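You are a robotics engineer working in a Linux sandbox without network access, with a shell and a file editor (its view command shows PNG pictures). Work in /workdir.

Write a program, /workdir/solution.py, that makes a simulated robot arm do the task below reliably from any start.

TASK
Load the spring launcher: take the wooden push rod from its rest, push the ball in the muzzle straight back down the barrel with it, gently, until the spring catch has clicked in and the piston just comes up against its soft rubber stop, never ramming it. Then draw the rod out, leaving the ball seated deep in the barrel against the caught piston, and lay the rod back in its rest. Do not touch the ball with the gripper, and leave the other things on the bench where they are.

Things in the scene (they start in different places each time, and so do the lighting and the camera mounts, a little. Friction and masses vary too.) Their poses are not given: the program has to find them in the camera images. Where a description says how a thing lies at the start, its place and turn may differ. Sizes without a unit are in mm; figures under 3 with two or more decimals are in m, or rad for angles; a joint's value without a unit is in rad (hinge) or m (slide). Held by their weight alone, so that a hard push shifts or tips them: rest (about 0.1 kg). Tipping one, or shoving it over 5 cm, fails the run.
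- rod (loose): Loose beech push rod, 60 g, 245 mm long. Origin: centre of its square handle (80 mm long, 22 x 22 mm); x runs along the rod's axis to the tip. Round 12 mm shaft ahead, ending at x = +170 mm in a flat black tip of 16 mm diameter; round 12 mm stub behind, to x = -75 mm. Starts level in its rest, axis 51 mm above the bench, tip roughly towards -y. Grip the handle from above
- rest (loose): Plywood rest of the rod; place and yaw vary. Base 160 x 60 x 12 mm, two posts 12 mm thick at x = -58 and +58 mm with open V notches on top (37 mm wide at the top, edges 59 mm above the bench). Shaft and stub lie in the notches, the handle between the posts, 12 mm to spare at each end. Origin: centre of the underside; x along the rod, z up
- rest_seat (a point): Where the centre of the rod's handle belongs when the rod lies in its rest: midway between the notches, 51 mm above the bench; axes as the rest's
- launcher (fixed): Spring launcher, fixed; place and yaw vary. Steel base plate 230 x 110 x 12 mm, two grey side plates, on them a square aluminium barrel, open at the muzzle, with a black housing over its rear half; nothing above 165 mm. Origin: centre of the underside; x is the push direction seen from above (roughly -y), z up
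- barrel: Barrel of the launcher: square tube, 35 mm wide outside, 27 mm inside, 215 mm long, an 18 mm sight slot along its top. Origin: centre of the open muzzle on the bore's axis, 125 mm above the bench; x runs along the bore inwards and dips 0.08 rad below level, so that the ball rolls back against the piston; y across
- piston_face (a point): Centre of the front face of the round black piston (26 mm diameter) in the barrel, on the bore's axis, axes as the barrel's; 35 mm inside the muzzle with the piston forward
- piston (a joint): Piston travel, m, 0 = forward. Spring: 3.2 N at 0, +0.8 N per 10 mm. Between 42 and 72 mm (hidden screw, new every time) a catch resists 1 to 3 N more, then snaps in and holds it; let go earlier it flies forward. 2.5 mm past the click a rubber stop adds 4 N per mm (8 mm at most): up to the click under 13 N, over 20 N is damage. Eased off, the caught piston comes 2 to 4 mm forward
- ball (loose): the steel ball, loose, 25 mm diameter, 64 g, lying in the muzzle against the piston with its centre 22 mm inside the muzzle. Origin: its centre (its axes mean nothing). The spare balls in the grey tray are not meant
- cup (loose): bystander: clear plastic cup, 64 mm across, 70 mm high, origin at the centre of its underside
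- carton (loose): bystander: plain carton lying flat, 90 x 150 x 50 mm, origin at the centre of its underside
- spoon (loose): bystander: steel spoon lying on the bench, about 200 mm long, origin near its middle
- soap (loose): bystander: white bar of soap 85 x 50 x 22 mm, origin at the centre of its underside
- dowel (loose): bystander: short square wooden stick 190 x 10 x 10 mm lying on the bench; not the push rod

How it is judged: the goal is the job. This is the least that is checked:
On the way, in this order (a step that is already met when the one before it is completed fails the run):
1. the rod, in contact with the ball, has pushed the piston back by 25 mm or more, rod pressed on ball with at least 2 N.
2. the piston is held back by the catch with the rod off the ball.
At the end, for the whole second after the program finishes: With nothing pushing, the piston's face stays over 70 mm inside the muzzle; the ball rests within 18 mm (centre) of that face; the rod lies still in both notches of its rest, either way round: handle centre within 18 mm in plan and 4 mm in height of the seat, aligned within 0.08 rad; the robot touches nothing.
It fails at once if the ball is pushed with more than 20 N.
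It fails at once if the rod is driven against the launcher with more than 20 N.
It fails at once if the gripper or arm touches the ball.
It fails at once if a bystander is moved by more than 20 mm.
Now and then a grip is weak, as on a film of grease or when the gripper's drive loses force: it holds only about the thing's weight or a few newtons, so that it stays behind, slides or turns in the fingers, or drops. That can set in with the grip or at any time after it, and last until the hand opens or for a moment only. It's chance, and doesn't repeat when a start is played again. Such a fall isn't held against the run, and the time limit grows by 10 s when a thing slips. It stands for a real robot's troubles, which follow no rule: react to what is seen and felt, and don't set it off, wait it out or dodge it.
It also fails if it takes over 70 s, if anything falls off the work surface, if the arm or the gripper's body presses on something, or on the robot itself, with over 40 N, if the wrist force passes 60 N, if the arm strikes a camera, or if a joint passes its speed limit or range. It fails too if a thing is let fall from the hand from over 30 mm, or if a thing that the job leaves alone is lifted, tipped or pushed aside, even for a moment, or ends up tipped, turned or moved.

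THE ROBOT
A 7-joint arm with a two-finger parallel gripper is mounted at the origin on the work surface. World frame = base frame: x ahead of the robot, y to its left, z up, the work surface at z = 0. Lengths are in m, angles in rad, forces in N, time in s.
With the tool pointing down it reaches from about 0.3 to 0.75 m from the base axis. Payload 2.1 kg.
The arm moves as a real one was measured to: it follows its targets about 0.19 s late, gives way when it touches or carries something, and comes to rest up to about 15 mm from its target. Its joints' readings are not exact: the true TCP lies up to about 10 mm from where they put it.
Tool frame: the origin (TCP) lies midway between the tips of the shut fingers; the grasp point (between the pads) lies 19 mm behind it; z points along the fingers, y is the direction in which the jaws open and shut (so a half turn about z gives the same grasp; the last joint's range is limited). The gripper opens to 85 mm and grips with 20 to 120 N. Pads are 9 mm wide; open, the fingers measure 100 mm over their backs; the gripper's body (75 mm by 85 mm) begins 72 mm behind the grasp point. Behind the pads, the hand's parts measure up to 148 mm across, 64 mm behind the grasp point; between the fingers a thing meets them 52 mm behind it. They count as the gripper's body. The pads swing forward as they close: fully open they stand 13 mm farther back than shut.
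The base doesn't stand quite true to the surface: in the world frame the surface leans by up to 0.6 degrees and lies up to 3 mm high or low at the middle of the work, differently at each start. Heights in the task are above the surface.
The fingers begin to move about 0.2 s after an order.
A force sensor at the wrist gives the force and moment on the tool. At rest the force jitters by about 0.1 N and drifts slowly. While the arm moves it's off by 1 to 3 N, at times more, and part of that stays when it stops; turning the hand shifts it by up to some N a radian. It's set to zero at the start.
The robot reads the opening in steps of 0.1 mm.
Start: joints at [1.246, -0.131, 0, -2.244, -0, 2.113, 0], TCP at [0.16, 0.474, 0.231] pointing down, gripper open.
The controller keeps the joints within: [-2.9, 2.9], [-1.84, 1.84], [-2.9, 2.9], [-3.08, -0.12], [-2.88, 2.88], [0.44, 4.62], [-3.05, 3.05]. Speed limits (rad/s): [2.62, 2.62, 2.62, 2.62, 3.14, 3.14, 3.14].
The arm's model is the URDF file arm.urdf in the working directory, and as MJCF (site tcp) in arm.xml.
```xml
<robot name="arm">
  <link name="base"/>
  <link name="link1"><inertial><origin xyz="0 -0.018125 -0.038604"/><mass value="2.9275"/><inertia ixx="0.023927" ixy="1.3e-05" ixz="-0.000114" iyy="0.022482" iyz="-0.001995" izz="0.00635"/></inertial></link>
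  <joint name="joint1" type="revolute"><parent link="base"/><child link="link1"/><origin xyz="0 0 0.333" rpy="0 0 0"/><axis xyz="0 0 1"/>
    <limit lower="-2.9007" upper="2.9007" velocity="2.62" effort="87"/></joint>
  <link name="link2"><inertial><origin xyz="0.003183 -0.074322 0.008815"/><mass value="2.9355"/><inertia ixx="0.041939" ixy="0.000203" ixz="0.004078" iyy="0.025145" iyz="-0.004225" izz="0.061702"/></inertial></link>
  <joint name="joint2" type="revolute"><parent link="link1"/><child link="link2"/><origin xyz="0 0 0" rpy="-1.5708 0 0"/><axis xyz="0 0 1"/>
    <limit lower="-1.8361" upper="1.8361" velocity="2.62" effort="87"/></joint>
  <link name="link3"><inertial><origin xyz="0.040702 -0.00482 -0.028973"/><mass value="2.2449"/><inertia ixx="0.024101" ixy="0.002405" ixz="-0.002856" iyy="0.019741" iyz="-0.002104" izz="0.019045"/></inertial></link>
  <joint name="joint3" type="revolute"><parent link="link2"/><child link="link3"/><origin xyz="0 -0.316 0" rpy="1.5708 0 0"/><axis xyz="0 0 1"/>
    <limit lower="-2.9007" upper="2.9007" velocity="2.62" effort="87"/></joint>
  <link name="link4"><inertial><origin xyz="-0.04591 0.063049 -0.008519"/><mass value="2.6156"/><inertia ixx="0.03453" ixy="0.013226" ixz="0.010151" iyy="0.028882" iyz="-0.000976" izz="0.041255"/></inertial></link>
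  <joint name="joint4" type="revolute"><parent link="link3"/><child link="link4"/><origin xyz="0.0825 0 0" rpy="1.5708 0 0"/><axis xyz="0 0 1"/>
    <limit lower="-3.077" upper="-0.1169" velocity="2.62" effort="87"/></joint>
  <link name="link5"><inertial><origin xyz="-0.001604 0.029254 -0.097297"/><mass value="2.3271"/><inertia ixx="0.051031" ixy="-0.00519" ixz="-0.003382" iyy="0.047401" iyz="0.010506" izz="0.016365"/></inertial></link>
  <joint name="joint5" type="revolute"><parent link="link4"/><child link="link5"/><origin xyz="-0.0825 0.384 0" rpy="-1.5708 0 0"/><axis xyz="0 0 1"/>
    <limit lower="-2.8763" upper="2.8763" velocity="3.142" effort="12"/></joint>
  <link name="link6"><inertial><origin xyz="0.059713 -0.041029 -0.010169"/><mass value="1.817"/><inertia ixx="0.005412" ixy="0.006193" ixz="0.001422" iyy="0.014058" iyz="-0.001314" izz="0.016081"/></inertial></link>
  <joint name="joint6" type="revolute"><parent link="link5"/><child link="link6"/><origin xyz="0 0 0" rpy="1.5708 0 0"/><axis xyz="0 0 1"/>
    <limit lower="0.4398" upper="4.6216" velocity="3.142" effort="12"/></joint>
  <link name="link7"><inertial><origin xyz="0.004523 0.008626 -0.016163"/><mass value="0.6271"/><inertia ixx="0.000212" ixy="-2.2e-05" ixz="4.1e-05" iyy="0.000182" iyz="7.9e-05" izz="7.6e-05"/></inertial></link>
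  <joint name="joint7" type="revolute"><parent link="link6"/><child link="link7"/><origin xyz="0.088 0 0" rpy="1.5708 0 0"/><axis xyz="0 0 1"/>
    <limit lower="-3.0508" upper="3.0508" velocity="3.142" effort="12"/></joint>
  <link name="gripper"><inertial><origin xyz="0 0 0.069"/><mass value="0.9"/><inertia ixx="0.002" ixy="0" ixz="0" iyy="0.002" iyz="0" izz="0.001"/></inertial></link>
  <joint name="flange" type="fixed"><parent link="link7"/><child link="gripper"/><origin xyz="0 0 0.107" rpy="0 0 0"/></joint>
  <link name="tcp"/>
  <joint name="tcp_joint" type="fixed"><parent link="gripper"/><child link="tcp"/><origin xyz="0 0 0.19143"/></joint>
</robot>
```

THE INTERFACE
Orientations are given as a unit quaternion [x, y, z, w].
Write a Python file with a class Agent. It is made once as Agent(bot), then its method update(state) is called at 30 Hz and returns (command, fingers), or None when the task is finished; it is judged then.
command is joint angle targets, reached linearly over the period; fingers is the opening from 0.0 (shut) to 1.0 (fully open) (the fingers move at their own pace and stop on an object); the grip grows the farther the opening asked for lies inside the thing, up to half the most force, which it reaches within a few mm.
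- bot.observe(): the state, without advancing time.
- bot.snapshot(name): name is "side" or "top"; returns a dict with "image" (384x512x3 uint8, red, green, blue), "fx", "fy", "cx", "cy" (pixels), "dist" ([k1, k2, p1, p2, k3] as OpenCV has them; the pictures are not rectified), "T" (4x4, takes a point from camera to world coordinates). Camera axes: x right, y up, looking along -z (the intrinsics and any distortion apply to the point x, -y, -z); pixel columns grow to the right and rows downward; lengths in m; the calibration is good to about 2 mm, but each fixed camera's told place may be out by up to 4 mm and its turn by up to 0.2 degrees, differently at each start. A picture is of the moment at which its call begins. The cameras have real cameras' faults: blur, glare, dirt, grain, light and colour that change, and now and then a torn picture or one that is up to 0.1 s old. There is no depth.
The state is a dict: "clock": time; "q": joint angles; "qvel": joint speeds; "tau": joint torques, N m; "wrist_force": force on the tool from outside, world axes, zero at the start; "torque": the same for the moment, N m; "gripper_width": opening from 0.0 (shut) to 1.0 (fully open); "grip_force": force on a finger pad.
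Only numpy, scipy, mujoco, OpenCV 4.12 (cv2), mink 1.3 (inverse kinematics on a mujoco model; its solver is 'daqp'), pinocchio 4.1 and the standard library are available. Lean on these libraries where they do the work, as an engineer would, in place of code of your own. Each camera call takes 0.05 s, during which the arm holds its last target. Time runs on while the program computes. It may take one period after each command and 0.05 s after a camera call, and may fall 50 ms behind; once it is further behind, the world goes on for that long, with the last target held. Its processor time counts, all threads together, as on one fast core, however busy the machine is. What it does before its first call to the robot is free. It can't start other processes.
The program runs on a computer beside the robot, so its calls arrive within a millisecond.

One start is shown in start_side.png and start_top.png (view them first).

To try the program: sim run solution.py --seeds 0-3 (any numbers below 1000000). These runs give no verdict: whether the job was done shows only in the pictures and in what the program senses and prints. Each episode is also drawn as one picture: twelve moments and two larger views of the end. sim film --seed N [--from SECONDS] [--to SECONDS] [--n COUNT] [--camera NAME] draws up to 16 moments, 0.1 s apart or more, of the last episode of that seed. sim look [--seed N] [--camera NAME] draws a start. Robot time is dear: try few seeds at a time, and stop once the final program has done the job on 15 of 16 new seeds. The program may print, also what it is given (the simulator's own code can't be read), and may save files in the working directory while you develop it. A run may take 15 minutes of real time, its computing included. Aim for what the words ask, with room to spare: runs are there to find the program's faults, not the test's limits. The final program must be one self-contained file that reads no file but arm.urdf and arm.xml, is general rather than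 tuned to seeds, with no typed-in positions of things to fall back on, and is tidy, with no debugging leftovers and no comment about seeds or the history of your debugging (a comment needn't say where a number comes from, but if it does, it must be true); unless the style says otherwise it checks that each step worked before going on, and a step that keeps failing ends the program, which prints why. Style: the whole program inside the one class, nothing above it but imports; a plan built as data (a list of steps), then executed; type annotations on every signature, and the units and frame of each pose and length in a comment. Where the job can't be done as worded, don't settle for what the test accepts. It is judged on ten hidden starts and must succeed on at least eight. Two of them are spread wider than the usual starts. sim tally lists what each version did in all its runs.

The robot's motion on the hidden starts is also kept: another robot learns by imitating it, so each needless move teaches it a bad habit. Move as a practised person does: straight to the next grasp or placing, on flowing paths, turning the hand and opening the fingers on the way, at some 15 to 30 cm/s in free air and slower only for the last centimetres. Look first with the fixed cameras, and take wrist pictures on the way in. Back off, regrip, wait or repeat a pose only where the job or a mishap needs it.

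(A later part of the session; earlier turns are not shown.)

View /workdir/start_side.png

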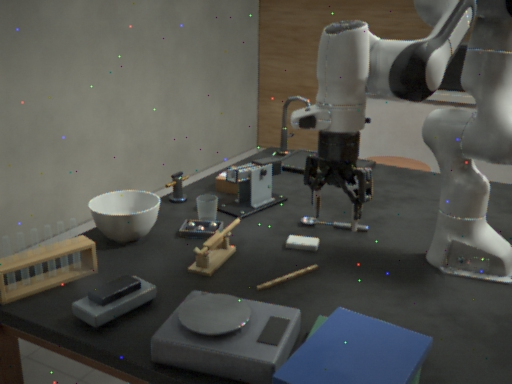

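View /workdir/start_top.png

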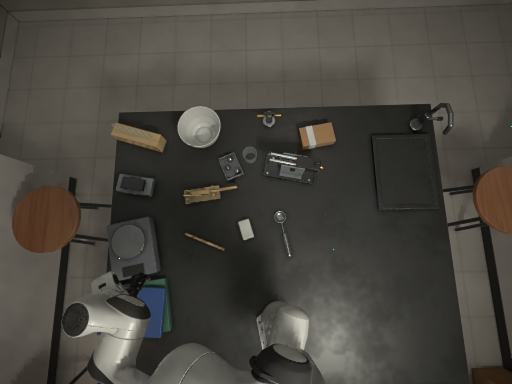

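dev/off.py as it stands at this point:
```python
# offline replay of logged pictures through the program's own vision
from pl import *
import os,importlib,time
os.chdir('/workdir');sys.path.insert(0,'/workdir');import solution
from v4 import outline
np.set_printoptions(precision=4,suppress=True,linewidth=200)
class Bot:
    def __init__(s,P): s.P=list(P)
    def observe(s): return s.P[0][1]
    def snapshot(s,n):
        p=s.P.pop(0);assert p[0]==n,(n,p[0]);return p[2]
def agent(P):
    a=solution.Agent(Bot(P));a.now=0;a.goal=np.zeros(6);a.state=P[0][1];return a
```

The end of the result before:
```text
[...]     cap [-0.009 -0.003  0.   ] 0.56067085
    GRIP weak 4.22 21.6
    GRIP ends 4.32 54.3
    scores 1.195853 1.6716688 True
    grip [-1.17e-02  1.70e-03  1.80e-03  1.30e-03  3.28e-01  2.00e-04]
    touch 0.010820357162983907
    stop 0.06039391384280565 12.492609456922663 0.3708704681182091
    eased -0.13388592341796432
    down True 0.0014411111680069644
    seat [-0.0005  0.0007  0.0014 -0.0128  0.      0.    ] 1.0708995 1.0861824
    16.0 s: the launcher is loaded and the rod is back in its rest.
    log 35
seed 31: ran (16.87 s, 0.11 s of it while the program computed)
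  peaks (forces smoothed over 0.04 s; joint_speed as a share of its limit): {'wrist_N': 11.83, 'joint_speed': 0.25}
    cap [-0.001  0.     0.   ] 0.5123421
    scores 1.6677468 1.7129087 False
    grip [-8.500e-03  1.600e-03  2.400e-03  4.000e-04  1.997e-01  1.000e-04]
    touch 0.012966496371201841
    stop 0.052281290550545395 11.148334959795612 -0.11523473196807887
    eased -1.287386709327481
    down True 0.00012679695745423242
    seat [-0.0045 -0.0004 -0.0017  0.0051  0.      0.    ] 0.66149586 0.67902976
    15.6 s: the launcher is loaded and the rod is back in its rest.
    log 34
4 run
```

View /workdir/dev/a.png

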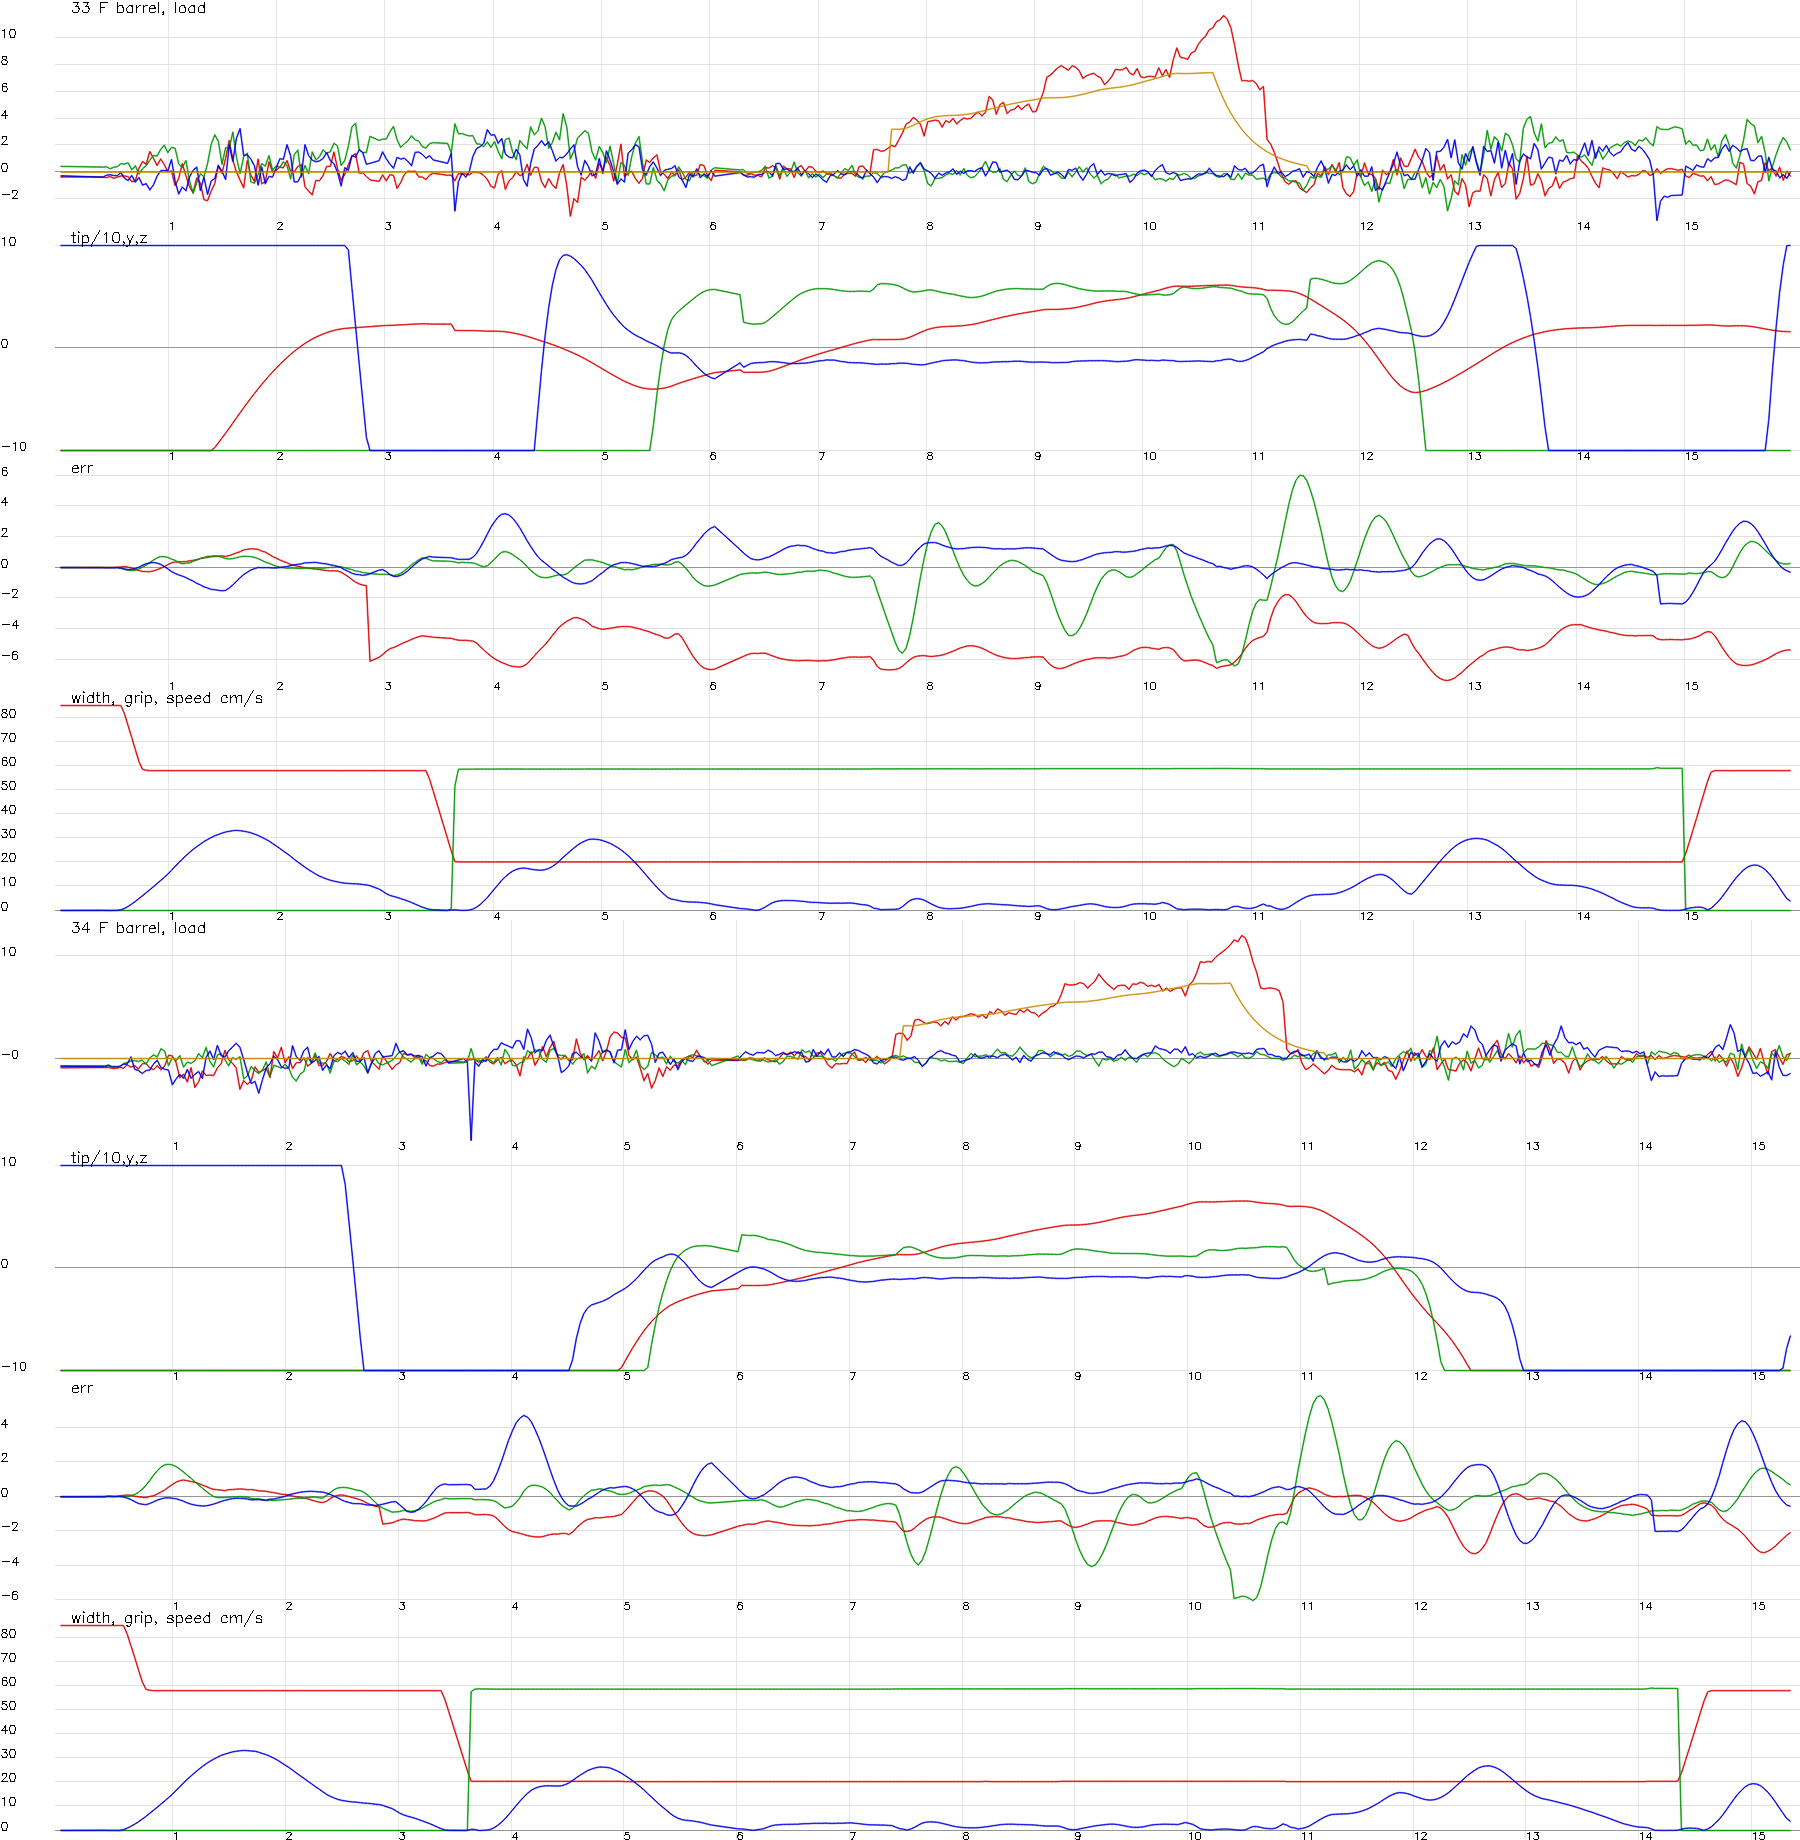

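```bash
cd /workdir/dev; cat > t6.py <<'E'
from off import *
np.set_printoptions(precision=2)
S=[[('top',{'q':np.array([1.246,-.1312,0,-2.2443,0,2.1125,0])},c) for c in load(i)['top'][:3]] for i in range(16)]+[run(k)[1][:3] for k in (19,20,*range(22,37))]
for P in S:
    a=agent(P);top=a.look('top',3);o=[]
    for ch,ol,sh in((a.orange(top),a.REST_OUTLINE,a.rest_shape+a.moved(a.rod_shape,a.seat_in_rest)),(top.image.mean(2),a.LAUNCHER_OUTLINE,a.launcher_shape)):
        R=[a.finish(a.fit([top],sh,g,a.ON_BENCH,5)) for g in a.finish(a.search(top,ch,ol,a.START_YAWS))]
        o+=[a.vector(R[0][0])[[0,1,3]]+[0,0,np.pi/2],np.array([m for p,m in R])]
    print(*o)
E
OMP_NUM_THREADS=1 python t6.py
```

```bash
cd /workdir; sed -n 1,470p solution.py | cut -c1-140 | head -c 29000
```

```text
[0.38 0.36 0.16] [0.9  0.75 0.72] [ 0.5  -0.28 -0.27] [0.95 0.77 0.75]
[0.44 0.28 0.04] [0.88 0.69 0.64] [ 0.61 -0.24 -0.05] [0.93 0.69 0.72]
[ 0.47  0.32 -0.23] [0.87 0.69 0.65] [ 0.58 -0.23 -0.26] [0.91 0.83 0.61]
[ 0.51  0.27 -0.22] [0.88 0.67 0.7 ] [ 0.5  -0.2  -0.06] [0.9  0.72 0.95]
[0.51 0.4  0.34] [0.9  0.67 0.68] [ 0.56 -0.19 -0.24] [0.95 0.79 0.61]
[0.38 0.41 0.28] [0.9  0.75 0.74] [ 0.69 -0.15 -0.13] [0.93 0.61 0.73]
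[0.52 0.17 0.24] [0.89 0.63 0.87] [ 0.5  -0.18 -0.07] [0.92 0.74 0.78]
[0.51 0.21 0.01] [0.86 0.62 0.64] [ 0.52 -0.2  -0.15] [0.93 0.67 0.8 ]
[ 0.44  0.21 -0.17] [0.87 0.66 0.93] [ 0.63 -0.06 -0.13] [0.94 0.76 0.78]
[0.39 0.35 0.34] [0.91 0.79 0.83] [ 0.66 -0.24  0.15] [0.91 0.68 0.58]
[0.43 0.4  0.23] [0.86 0.61 0.56] [ 0.67 -0.1  -0.2 ] [0.94 0.66 0.74]
[ 0.55  0.4  -0.33] [0.9  0.75 0.78] [ 0.56 -0.28  0.28] [0.92 0.88 0.84]
[ 0.38  0.29 -0.07] [0.84 0.59 0.9 ] [ 0.46 -0.1  -0.13] [0.89 0.81 0.72]
[0.48 0.31 0.23] [0.86 0.71 0.73] [ 0.51 -0.11 -0.13] [0.91 0.59 0.76]
[ 0.55  0.33 -0.06] [0.8  0.62 0.6 ] [ 0.52 -0.27  0.21] [0.93 0.81 0.83]
[ 0.62  0.36 -0.33] [0.86 0.67 0.93] [ 0.65 -0.14 -0.26] [0.86 0.5  0.51]
[0.59 0.34 0.33] [0.88 0.67 0.66] [ 0.51 -0.12 -0.08] [0.94 0.85 0.82]
[0.47 0.31 0.24] [0.92 0.71 0.79] [ 0.46 -0.24 -0.07] [0.94 0.73 0.77]
[0.55 0.34 0.25] [0.81 0.56 0.54] [ 0.47 -0.26 -0.23] [0.9  0.84 0.73]
[ 0.56  0.36 -0.1 ] [0.92 0.69 0.89] [ 0.53 -0.19 -0.12] [0.92 0.69 0.6 ]
[0.44 0.43 0.31] [0.92 0.86 0.94] [ 0.5  -0.17 -0.23] [0.91 0.65 0.78]
[ 0.59  0.39 -0.31] [0.94 0.72 0.96] [ 0.63 -0.23  0.19] [0.95 0.91 0.91]
[ 0.45  0.27 -0.14] [0.83 0.56 0.9 ] [ 0.52 -0.08 -0.22] [0.92 0.76 0.86]
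[ 0.55  0.44 -0.19] [0.87 0.7  0.66] [ 0.56 -0.16  0.08] [0.93 0.74 0.75]
[0.4  0.28 0.22] [0.88 0.67 0.7 ] [ 0.61 -0.11  0.  ] [0.91 0.7  0.78]
[ 0.51  0.3  -0.21] [0.86 0.69 0.88] [ 0.44 -0.25 -0.21] [0.92 0.8  0.82]
[ 0.53  0.37 -0.2 ] [0.89 0.71 0.93] [ 0.64 -0.15  0.12] [0.94 0.78 0.69]
[ 0.38  0.38 -0.13] [0.91 0.74 0.64] [ 0.55 -0.13 -0.1 ] [0.93 0.8  0.61]
[0.47 0.25 0.  ] [0.76 0.55 0.65] [ 0.68 -0.04 -0.17] [0.88 0.69 0.9 ]
[0.47 0.25 0.  ] [0.76 0.55 0.65] [ 0.68 -0.04 -0.17] [0.88 0.69 0.9 ]
[ 0.54  0.39 -0.05] [0.88 0.74 0.9 ] [ 0.64 -0.1  -0.02] [0.92 0.67 0.75]
[0.47 0.39 0.05] [0.92 0.92 0.71] [ 0.66 -0.08  0.17] [0.91 0.8  0.67]
[0.56 0.38 0.34] [0.83 0.62 0.64] [ 0.69 -0.03 -0.26] [0.95 0.89 0.89]
```

```text
import itertools
import operator
from collections import Counter, deque
from types import SimpleNamespace
from typing import Any, Callable, Generator, Optional, Sequence

import cv2
import mink
import mujoco
import numpy as np
from scipy.spatial.transform import Rotation


class Agent:
    """Loads the spring launcher with the push rod and lays the rod back in its rest.

    Units are m, rad, N and s unless a comment says mm or px. "World" is the base frame as the top
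    camera sees it. A pose is a 4x4 matrix, in the world unless it is named a_in_b; a vector is the
    same as [x, y, z, yaw, pitch, roll]. The hand frame lies at the grasp point, with x towards the
    held rod's tip, y across the jaws and z up the fingers. The things' frames are the task's.
    """

    Task = Generator[None, None, Any]  # yields once per control period; a step returns a fault or None
    Shape = list[tuple[np.ndarray, np.ndarray]]  # convex patches (corners in m, outward normal), far ones first
    View = SimpleNamespace  # a picture, its calibration and the hand's pose when it was taken

    # The arm's drive: springs and dampers on the joints and on the flange, working against dry friction.
    TICK = 1 / 30  # s, control period
    LEAD = 0.1  # s from a command to its effect
    JOINT_STIFFNESS = np.array([40.0, 30, 50, 25, 35, 25, 10])  # N m/rad
    JOINT_DAMPING = np.array([6, 7.5, 7, 6, 3.7, 2.5, 1.3])  # N m s/rad
    FLANGE_STIFFNESS = np.repeat([400.0, 15.0], 3)  # N/m, N m/rad
    FLANGE_DAMPING = np.repeat([34.0, 1.9], 3)  # N s/m, N m s/rad
    JOINT_FRICTION = np.array([0.72, 1.0, 0.7, 0.83, 0.87, 0.6, 0.39])  # N m
    JOINT_BIAS = np.array([0, -0.97, 0, 0.54, 0.04, 0.04, 0])  # N m of weight that the drive leaves uncarried
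    EASY_STRETCH, FAR_STRETCH, FULL_STRETCH = 0.73, 0.775, 0.81  # m from the shoulder to the wrist

    STROKE = 0.085  # m between the fully open fingers
    OPEN = 0.058  # m between the fingers around the handle
    FIRM = 35.0  # N on a pad; less is a weak grip
    GRIP_X = 0.012  # m along the rod from the handle's centre to the grasp point
    LEAN = 0.2  # rad that the hand leans back from the tip, which leaves the shaft in the cameras' sight
    FINGER_REACH = 0.03  # m, height of the grasp point below which the fingertips may meet the bench
    CARRY_HEIGHT = 0.135  # m, of the grasp point: the fingers and the rod clear the loose things
    TIP = np.array([0.170, 0, 0, 1])  # m, rod frame
    BALL_DEPTH = 0.0095  # m from the muzzle to the front of the ball, barrel x
    STANDOFF = 0.02  # m from the tip to the muzzle while lining up, barrel x
    PRELOAD, SPRING_RATE = 3.2, 80.0  # N, N/m
    STOP_FORCE = 3.8  # N above the spring's force: more than the catch gives, 1 mm into the rubber stop
    MOST_FORCE = 15.5  # N at which a push ends in any case
    NUDGES = ((0, 0), (0, 0.003), (0, -0.005), (0.004, 0.006), (-0.004, 0))  # m, barrel y and z, after hits on the rim
    TRIES = 5  # the same fault this often ends the program

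    # Outlines seen from above: (height in m, bright rectangles as x0, x1, y0, y1 in mm in the thing's frame).
    REST_OUTLINE = ((0.012, ((-80, 80, -30, 30),)), (0.051, ((85, 160, -6, 6),)))
    ROD_OUTLINE = ((0.0, ((-75, -40, -6, 6), (-40, 40, -11, 11), (40, 160, -6, 6))),)
    LAUNCHER_OUTLINE = (
        (0.138, ((-89, 17, 9, 17.5), (-89, 17, -17.5, -9), (-40, 60, 24, 27), (-40, 60, -27, -24))),
        (0.015, ((-101, -89, -46, -34), (89, 101, -46, -34), (-40, 60, -43, -30))))
    START_YAWS = -np.pi / 2 + np.arange(-0.77, 0.8, 0.07)  # rad, world: roughly towards -y
    ON_BENCH = (0.02, 0.02, 0, 0.2, 0, 0)  # spread of a vector that may only slide and turn on the bench
    FINE = 4  # drawn dots per pixel

    def __init__(self, bot: Any) -> None:
        cv2.setNumThreads(1)
        self.bot = bot
        self.model = mujoco.MjModel.from_xml_path("arm.xml")
        self.model.joint("joint4").range[1] = -0.6  # rad; keeps the elbow from straightening
        self.data = mujoco.MjData(self.model)
        self.ik = mink.Configuration(self.model)
        self.reach_task = mink.FrameTask("tcp", "site", 1.0, 1.0)
        self.elbow_task = mink.PostureTask(self.model, [0, 0, 0.05, 0, 0, 0, 0])
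        self.elbow_task.set_target(np.zeros(7))

        self.barrel_in_launcher = self.pose([-0.0973, 0, 0.125, 0, 0.08, 0])
        self.seat_in_rest = self.pose([0, 0, 0.051, 0, 0, 0])
        self.tool_in_hand = self.pose([0, 0, -0.019, 0, np.pi, 0])
        self.rod_in_hand = np.eye(4)
        self.rod_shape, self.rest_shape = self.build_rod(), self.build_rest()
        self.launcher_shape = self.build_launcher()
        self.rod = self.rest = self.launcher = self.barrel = None  # poses, once seen
        self.hand_shift = np.zeros(3)  # m, world: from where the joints put the hand to where it is seen
        self.side_shift = np.zeros(2)  # px that bring the side camera into agreement with the top one

        self.strokes = []  # moves under way: (start in s, duration in s, change of the hand's vector)
        self.trail = deque(maxlen=12)  # (time, wanted joint angles)
        self.forces = deque(maxlen=10)  # latest wrist forces, N, world
        self.integral = np.zeros(7)  # N m
        self.load = np.zeros(3)  # N, world: what the rod's tip is expected to press with
        self.fingers = self.OPEN
        self.holding = self.maybe_caught = self.loaded = False
        self.doubt = self.slip_seen = False  # the rod may have moved in the fingers; it was seen to have
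        self.backdrops = [None, None]  # side pictures without the rod before the muzzle
        self.faults = Counter()
        self.chore = iter(())  # picture work done alongside the motion
        self.program = self.execute()

    def update(self, state: dict) -> Optional[tuple[np.ndarray, float]]:
        self.state, self.now = state, state["clock"]
        self.hand = self.hand_at(state["q"])
        self.width = state["gripper_width"] * self.STROKE
        self.forces.append(state["wrist_force"])
        if not self.trail:
            self.home = self.goal = self.vector(self.hand)
            self.ik.update(state["q"])
            self.trail.append((self.now, self.ik.q))
        next(self.chore, None)
        if next(self.program, "finished") == "finished":
            return None
        return self.servo(), self.fingers / self.STROKE

    # ------------------------------------------------------------------ the plan

    def plan(self, fault: Optional[str]) -> list[Callable[[], Task]]:
        """The steps that finish the job from the start, or from the given fault."""
        take = [self.reach, self.grasp]
        load = [] if self.loaded else [self.carry, self.line_up, self.push, self.ease_off]
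        put_back = [self.bring_back, self.set_down, self.release, self.confirm]
        regrip = [] if self.loaded else [self.bring_back, self.set_down, self.release, self.find_rod, *take]
        return {
            None: [self.survey, *take, *load, *put_back],
            "scene not recognised": [self.stand_clear, self.survey, *take, *load, *put_back],
            "rod not in the fingers": [self.release, self.find_rod, *take, *load, *put_back],
            "rod not seated": [self.find_rod, *take, *put_back],
            "rod not found": [self.find_rod, *take, *load, *put_back],
            "way to the rod blocked": [self.rise, self.find_rod, *take, *load, *put_back],
            "rod slid under the push": [self.back_out, self.inspect_grip, *regrip, *load, *put_back],
            "rod held askew": [self.level_rod, *regrip, *load, *put_back],
            "rod met the rest early": [self.rise, self.inspect_grip, *regrip, *load, *put_back],
            "tip hit the rim": [self.back_out, *load[1:], *put_back],
            "tip keeps hitting the rim": [self.back_out, *regrip, *load, *put_back],
            "catch did not hold": [*load[2:], *put_back],
        }[fault]

    def execute(self) -> Task:
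        steps = self.plan(None)
        while steps:
            step = steps.pop(0)
            fault = yield from self.watch_grip(step())
            if fault:
                self.brake(0.25)
                self.doubt = True
                self.faults[fault] += 1
                print(f"{self.now:.1f} s, {step.__name__}: {fault}")
                if self.faults[fault] >= self.TRIES:
                    print(f"Giving up: {fault}, {self.TRIES} times.")
                    return
                steps = self.plan(fault)
        print(f"{self.now:.1f} s: the launcher is loaded and the rod is back in its rest.")

    def watch_grip(self, task: Task) -> Task:
        """Runs a step, and breaks it off if the fingers close on nothing."""
        while not (self.holding and self.width < 0.007):
            self.doubt |= self.holding and self.state["grip_force"] < self.FIRM
            try:
                next(task)
            except StopIteration as end:
                return end.value
            yield
        self.holding = False
        return "rod not in the fingers"

    # ------------------------------------------------------------------ the job's steps

    def survey(self) -> Task:
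        """Finds the rod in its rest; the launcher is worked out while the arm sets off."""
        self.first_view = top = self.look("top", 3)
        shape = self.rest_shape + self.moved(self.rod_shape, self.seat_in_rest)
        self.rest = self.finish(self.locate(top, self.orange(top), self.REST_OUTLINE, shape))
        if self.rest is not None:
            seat = self.rest @ self.seat_in_rest
            self.rod = seat @ self.pose([np.clip(self.rod_slide(top, seat), -0.01, 0.01), 0, 0, 0, 0, 0])
            self.backdrops[0] = self.look("side", 2).image
            self.chore = self.find_launcher(top)
        yield
        return "scene not recognised" if self.rest is None else None

    def find_launcher(self, top: View) -> Task:
        self.launcher = yield from self.locate(top, top.image.mean(2), self.LAUNCHER_OUTLINE, self.launcher_shape)
        if self.launcher is not None:
            self.barrel = self.launcher @ self.barrel_in_launcher

    def reach(self) -> Task:
        """Brings the open fingers down around the handle, checking the wrist's true place on the way."""
        hand = self.vector(self.rod @ self.pose([self.GRIP_X, 0, 0, 0, -self.LEAN, 0]))
        hand[4] = np.clip(hand[4], -0.5, 0.2)
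        on_bench = hand[2] < self.FINGER_REACH
        hand[2] = max(hand[2], self.FINGER_REACH)
        self.fingers = 0.8 * self.OPEN if on_bench else self.OPEN
        self.travel(self.within_reach(hand), np.zeros(3), np.array([0, 0, -0.09]))
        yield from self.arrive(0.6)
        self.calibrate_hand(self.look("top", 1))
        if on_bench:
            yield from self.arrive(0.4)
            self.glide(np.array([0, 0, -0.022, 0, 0, 0]), 1.8)
            yield from self.feel_down(3.0, 0)
            self.glide(np.array([0, 0, self.hand[2, 3] + 0.005 - self.goal[2], 0, 0, 0]), 0.4)
            yield from self.arrive(0.2)
        elif (yield from self.feel_down(8.0, 0.3)):
            return "way to the rod blocked"
        return "scene not recognised" if self.barrel is None else None

    def grasp(self) -> Task:
        self.fingers = 0.0
        deadline = self.now + 1.0
        yield from self.wait(0.25)
        self.backdrops[1] = self.look("side", 2).image
        while self.now < deadline and (self.width > 0.033 or self.state["grip_force"] < self.FIRM):
            yield
        if not 0.009 < self.width < 0.033:
            return "rod not in the fingers"
        self.rod_in_hand = self.centred(np.linalg.inv(self.hand) @ self.rod)
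        if self.rod[2, 3] < 0.012:  # m; the fingertips have just touched the bench that the rod lies on
            self.rod_in_hand[2, 3] = -0.011
        self.holding, self.slip_seen = True, False
        self.doubt = np.linalg.norm(self.rod[:3, 3] - (self.rest @ self.seat_in_rest)[:3, 3]) > 0.015

    def carry(self) -> Task:
        """Lifts the rod and brings its tip before the muzzle, along the bore."""
        self.travel(self.before_muzzle(), self.way_out(), 0.025 * self.barrel[:3, 0])
        yield from self.arrive(0.25)

    def line_up(self) -> Task:
        """Measures the rod against the barrel and steers its tip onto the bore's axis."""
        seen = yield from self.measure_grip()
        along, _, _, _, pitch, _ = self.vector(self.rod_in_hand)
        print('grip', self.vector(self.rod_in_hand).round(4))
        weak = self.state["grip_force"] < self.FIRM
        if not seen or weak or abs(along) > 0.03 or abs(pitch - self.LEAN) > 0.22 or self.width < 0.016:
            return "rod held askew"
        self.zero, self.touch = np.mean(self.forces, 0), None
        step = self.before_muzzle() - self.goal
        self.glide(step, 0.55 + 15 * np.linalg.norm(step[:3]))
        yield from self.arrive(0.7)

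    def push(self) -> Task:
        """Presses the ball in until the force rises clear above the spring's: the rubber stop."""
        axis = self.barrel[:3, 0]
        enough = self.STOP_FORCE + self.faults["catch did not hold"]
        latest_touch = self.BALL_DEPTH + (0.08 if self.maybe_caught else 0.012)
        surplus, drag = deque(maxlen=8), []  # N above the spring's force: lately, and early in the travel
        while True:
            force, depth = self.felt(), self.depth()
            pressing, travel = -force @ axis, 0.0
            if self.touch is None and pressing > 1.8:
                self.touch = depth
                print('touch', self.touch)
            if self.touch is not None:
                travel = depth - min(self.touch, self.BALL_DEPTH + 0.012)
                spring = self.PRELOAD + self.SPRING_RATE * travel
                self.load = axis * np.clip(pressing + 1.5, 0, spring)
                self.maybe_caught |= travel > 0.04 and pressing > spring
                surplus.append(pressing - spring)
                if 0.004 < travel < 0.02:
                    drag.append(surplus[-1])
                usual = np.clip(np.median(drag), -0.5, 1.5) if drag else 0.0
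                if surplus[-1] - usual > enough or pressing > self.MOST_FORCE:
                    print('stop', travel, pressing, usual)
                    if travel > 0.03:
                        return None
                    return "tip keeps hitting the rim" if self.slip_seen else "tip hit the rim"
                if travel > 0.085 or (depth > self.touch + 0.007 and np.mean(surplus) - max(usual, 0) < -1.4):
                    return "rod slid under the push"
            if self.width < 0.016 or (self.touch is None and depth > latest_touch):
                return "rod slid under the push"
            across = force + pressing * axis
            give = 0.003 * across * max(0.0, 1 - 1.5 / (np.linalg.norm(across) + 1e-9))  # m/s away from a wall
            lag = (self.reference(self.now)[:3] - self.hand[:3, 3]) @ axis
            speed = (0.032 if depth < 0 else 0.022) * np.clip(1.2 - lag / 0.003, 0.4, 1)  # m/s
            self.glide(np.r_[(speed * axis + give) * self.TICK, 0, 0, 0], 0.2)
            yield

    def ease_off(self) -> Task:
        """Backs off the piston; if the catch holds, the spring does not follow."""
        axis, deepest = self.barrel[:3, 0], self.depth()
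        self.brake(0)
        self.glide(np.r_[-axis * 0.005, 0, 0, 0], 0.3)
        self.glide(np.r_[-axis * 0.03, 0, 0, 0], 1.3)
        while self.depth() > deepest - 0.012 and self.strokes:
            self.load = 0.9 * self.load
            yield
        self.load = np.zeros(3)
        print('eased', -self.felt() @ axis)
        self.loaded = -self.felt() @ axis < 3.5
        return None if self.loaded else "catch did not hold"

    def bring_back(self) -> Task:
        """Draws the rod out of the barrel, if it is in, and carries it over the notches."""
        leave = self.way_out()
        self.rod_in_hand = self.centred(self.rod_in_hand)
        held_at = np.linalg.inv(self.rod_in_hand)[0, 3]  # m, rod x; the fingers must pass the post at 0.058
        aside = np.clip(0.038 - held_at, -0.009, 0) if held_at < 0.058 else np.clip(0.078 - held_at, 0, 0.009)
        target = self.hand_for(self.rest @ self.seat_in_rest @ self.pose([aside, 0, 0.004, 0, 0, 0]))
        self.travel(target, leave, np.array([0, 0, min(target[2] - self.goal[2] - leave[2], -0.07)]))
        yield from self.arrive(0.6)

    def set_down(self) -> Task:
        """Lowers the rod until the notches are felt to carry it; on a second try, hard enough to swing it level."""
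        force, tolerance = (7.0, 0.025) if self.faults["rod met the rest early"] else (2.5, 0.013)  # N, m
        seat_height = self.goal[2] - 0.004
        self.glide(np.array([0, 0, -0.009, 0, 0, 0]), 1.2)
        touched = yield from self.feel_down(force, 0.2)
        print('down', touched, self.hand[2, 3] - seat_height)
        return "rod met the rest early" if self.hand[2, 3] - seat_height > tolerance else None

    def release(self) -> Task:
        self.holding, self.fingers, self.load = False, self.OPEN, np.zeros(3)
        deadline = self.now + 1.2
        while self.width < 0.03 and self.now < deadline:
            yield
        yield from self.rise()

    def rise(self) -> Task:
        """Straight up to carrying height, or a little if the hand is there already."""
        lift = max(self.CARRY_HEIGHT - self.goal[2], 0.04)
        self.glide(np.array([0, 0, lift, 0, 0, 0]), 0.55 + lift / 0.25)
        yield from self.arrive(0.1)

    def confirm(self) -> Task:
        seated = self.rod_in_seat()
        yield
        return None if seated is not None else "rod not seated"

    # ------------------------------------------------------------------ steps after a mishap

    def back_out(self) -> Task:
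        """Draws the rod back to the muzzle, slowly enough for the ball to stay on the piston."""
        distance = max(self.depth() + self.STANDOFF, 0)
        self.glide(np.r_[-self.barrel[:3, 0] * distance, 0, 0, 0], 0.7 + distance / 0.05)
        while self.strokes:
            self.load = 0.95 * self.load
            yield
        self.load = np.zeros(3)

    def inspect_grip(self) -> Task:
        yield from self.measure_grip()
        yield from self.level_rod()

    def level_rod(self) -> Task:
        """If the rod has swung in the fingers, lifts its tip clear of the bench and turns the hand to level it."""
        rod = self.pose(self.goal) @ self.rod_in_hand
        if abs(self.vector(rod)[4]) > 0.2:
            level = self.goal + [0, 0, max(0.11 - (rod @ self.TIP)[2], 0), 0, -self.vector(rod)[4], 0]
            step = self.within_reach(level) - self.goal
            self.glide(step, 0.9 + abs(step[4]))
            yield from self.arrive(0.4)

    def stand_clear(self) -> Task:
        """Takes the hand out of both cameras' way, to above where it started."""
        step = self.home + [0, 0, 0.12, 0, 0, 0] - self.goal
        if np.linalg.norm(step[:3]) > 0.01:
            self.travel(self.goal + step, np.array([0, 0, step[2]]), np.zeros(3))
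        yield from self.arrive(0.1)

    def find_rod(self) -> Task:
        """Looks for the loose rod in its seat first, then anywhere on the bench."""
        self.rod = self.rod_in_seat() if np.linalg.norm(self.goal[:2] - self.rest[:2, 3]) < 0.1 else None
        if self.rod is None:
            yield from self.stand_clear()
            top, side = self.look("top", 3), self.look("side", 2)
            self.calibrate_side(side)
            for guess in self.finish(self.search(top, self.orange(top), self.REST_OUTLINE[:1], self.START_YAWS)):
                if np.linalg.norm(guess[:2, 3] - self.rest[:2, 3]) < 0.05:  # m; the rod may have knocked the rest
                    self.rest, _ = self.finish(self.fit([top], self.rest_shape, guess, self.ON_BENCH, 5))
                    break
            self.rod = self.rod_in_seat()
            if self.rod is None:
                self.rod = self.rod_on_bench(top, side)
        yield
        return "rod not found" if self.rod is None else None

    # ------------------------------------------------------------------ checks by camera

    def measure_grip(self) -> Task:
        """Measures how the rod lies in the fingers; returns whether it was seen.

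        While the grip holds, the arm knows the rod's height and tilt better than the side camera does, so the
        side pictures are used for these only when they show that the rod has slipped.
        """
        top, side = self.look("top", 2), self.look("side", 2)
        self.calibrate_side(side)
        yield
        views = [top, side, self.without_backdrop(side)]
        expected = top.hand @ self.rod_in_hand
        firm, loose = (0, 0.005, 0, 0.003, 0, 0), (0, 0.005, 0.002, 0.003, 0.08, 0)
        rod, score = self.seek_rod(views, expected, firm)
        sightings = [self.seek_rod(views, expected, loose)]
        if score < 1.2:
            sightings += [self.seek_rod(views, expected @ self.pose([0, 0, 0, 0, swing, 0]),
                                        (0, 0.005, 0.006, 0.003, 0.2, 0)) for swing in (0, 0.5, 1, -0.5)]
        slipped, slipped_score = max(sightings, key=operator.itemgetter(1))
        yield
        print('scores', score, slipped_score, self.doubt)
        if max(score, slipped_score) < 0.7:
            return False
        if slipped_score > score + (0.14 if self.doubt else 0.27):
            self.slip_seen = True
            rod, _ = self.finish(self.fit(views, self.rod_shape, slipped, (0.001, 0.003, 0.002, 0.003, 0.02, 0), 4))
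        else:
            rod, _ = self.finish(self.fit([top], self.rod_shape, rod, (0.001, 0.003, 0, 0.003, 0, 0), 3))
        self.rod_in_hand = np.linalg.inv(top.hand) @ rod
        return True

    def rod_in_seat(self) -> Optional[np.ndarray]:
        """The rod's pose if the cameras show it level in the notches, its handle between the posts."""
        seat, views = self.rest @ self.seat_in_rest, [self.look("top", 2), self.look("side", 2)]
        rod, score = self.seek_rod(views, seat, (0, 0.004, 0.0015, 0.015, 0, 0))
        _, askew_score = self.seek_rod(views, seat, (0, 0.007, 0.008, 0.05, 0.12, 0))
        miss = self.vector(np.linalg.inv(seat) @ rod)
        print('seat', miss.round(4), score, askew_score)
        if score < max(0.5, askew_score - 0.25) or (np.abs(miss[:2]) > (0.015, 0.012)).any():
            return None
        return seat @ self.pose(miss * (1, 1, 0, 1, 0, 0))

    def rod_on_bench(self, top: View, side: View) -> Optional[np.ndarray]:
        """The pose of a fallen rod, flat or leaning on something, found where there was no wood at the start."""
        before, after = self.orange(self.first_view), self.orange(top)
        new_wood = np.maximum(after - before * np.median(after) / np.median(before), 0)
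        places = self.finish(self.search(top, new_wood, self.ROD_OUTLINE, np.arange(-np.pi, np.pi, 0.09)))
        guesses = [self.rest @ self.seat_in_rest]
        for place, height in itertools.product(places, (0.011, 0.04, 0.08, 0.12)):  # m
            guess = place.copy()
            guess[:3, 3] += (top.T[:3, 3] - place[:3, 3]) * height / top.T[2, 3]
            guesses.append(guess)
        views = [top, side, self.without_backdrop(side)]
        sightings = [self.seek_rod(views, guess, (0.006, 0.006, guess[2, 3] / 5, 0.05, 3 * guess[2, 3], 0))
                     for guess in guesses]
        rod, score = max(sightings, key=operator.itemgetter(1))
        spread = (0.006, 0.004, 0.003, 0.03, 0.03, 0)
        x, y, z, yaw, pitch, _ = self.vector(self.finish(self.fit(views, self.rod_shape, rod, spread, 5))[0])
        print('found', np.round([x, y, z, yaw, pitch], 3), score)
        if z < 0.02 and abs(pitch) < 0.09:
            z, pitch = 0.011, 0.0
        return self.pose([x, y, z, yaw, pitch, 0]) if score > 0.8 else None

    # ------------------------------------------------------------------ geometry and touch

    @staticmethod
    def pose(vector: Sequence[float]) -> np.ndarray:
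        matrix = np.eye(4)
        matrix[:3, :3], matrix[:3, 3] = Rotation.from_euler("ZYX", vector[3:]).as_matrix(), vector[:3]
        return matrix

    @staticmethod
    def vector(pose: np.ndarray) -> np.ndarray:
        return np.r_[pose[:3, 3], Rotation.from_matrix(pose[:3, :3]).as_euler("ZYX")]

    @staticmethod
    def placed(points: np.ndarray, pose: np.ndarray) -> np.ndarray:
        return points @ pose[:3, :3].T + pose[:3, 3]

    def link(self, name: str) -> np.ndarray:
        """Pose of one of the arm's links at the joint angles last given to hand_at."""
        pose, body = np.eye(4), self.data.body(name)
        pose[:3, :3], pose[:3, 3] = body.xmat.reshape(3, 3), body.xpos + self.hand_shift
        return pose

    def hand_at(self, q: np.ndarray) -> np.ndarray:
        self.data.qpos[:] = q
        mujoco.mj_kinematics(self.model, self.data)
        tool = self.link("gripper")
        tool[:3, 3] = self.data.site("tcp").xpos + self.hand_shift
        return tool @ np.linalg.inv(self.tool_in_hand)

    def hand_for(self, rod: np.ndarray) -> np.ndarray:
        """The hand's vector that puts the held rod at the given pose."""
        return self.within_reach(self.vector(rod @ np.linalg.inv(self.rod_in_hand)))

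    def stretch(self, hand: np.ndarray) -> float:
        """Distance (m) from the shoulder to the wrist's bend on the last joint's axis, for a vector of the hand."""
```

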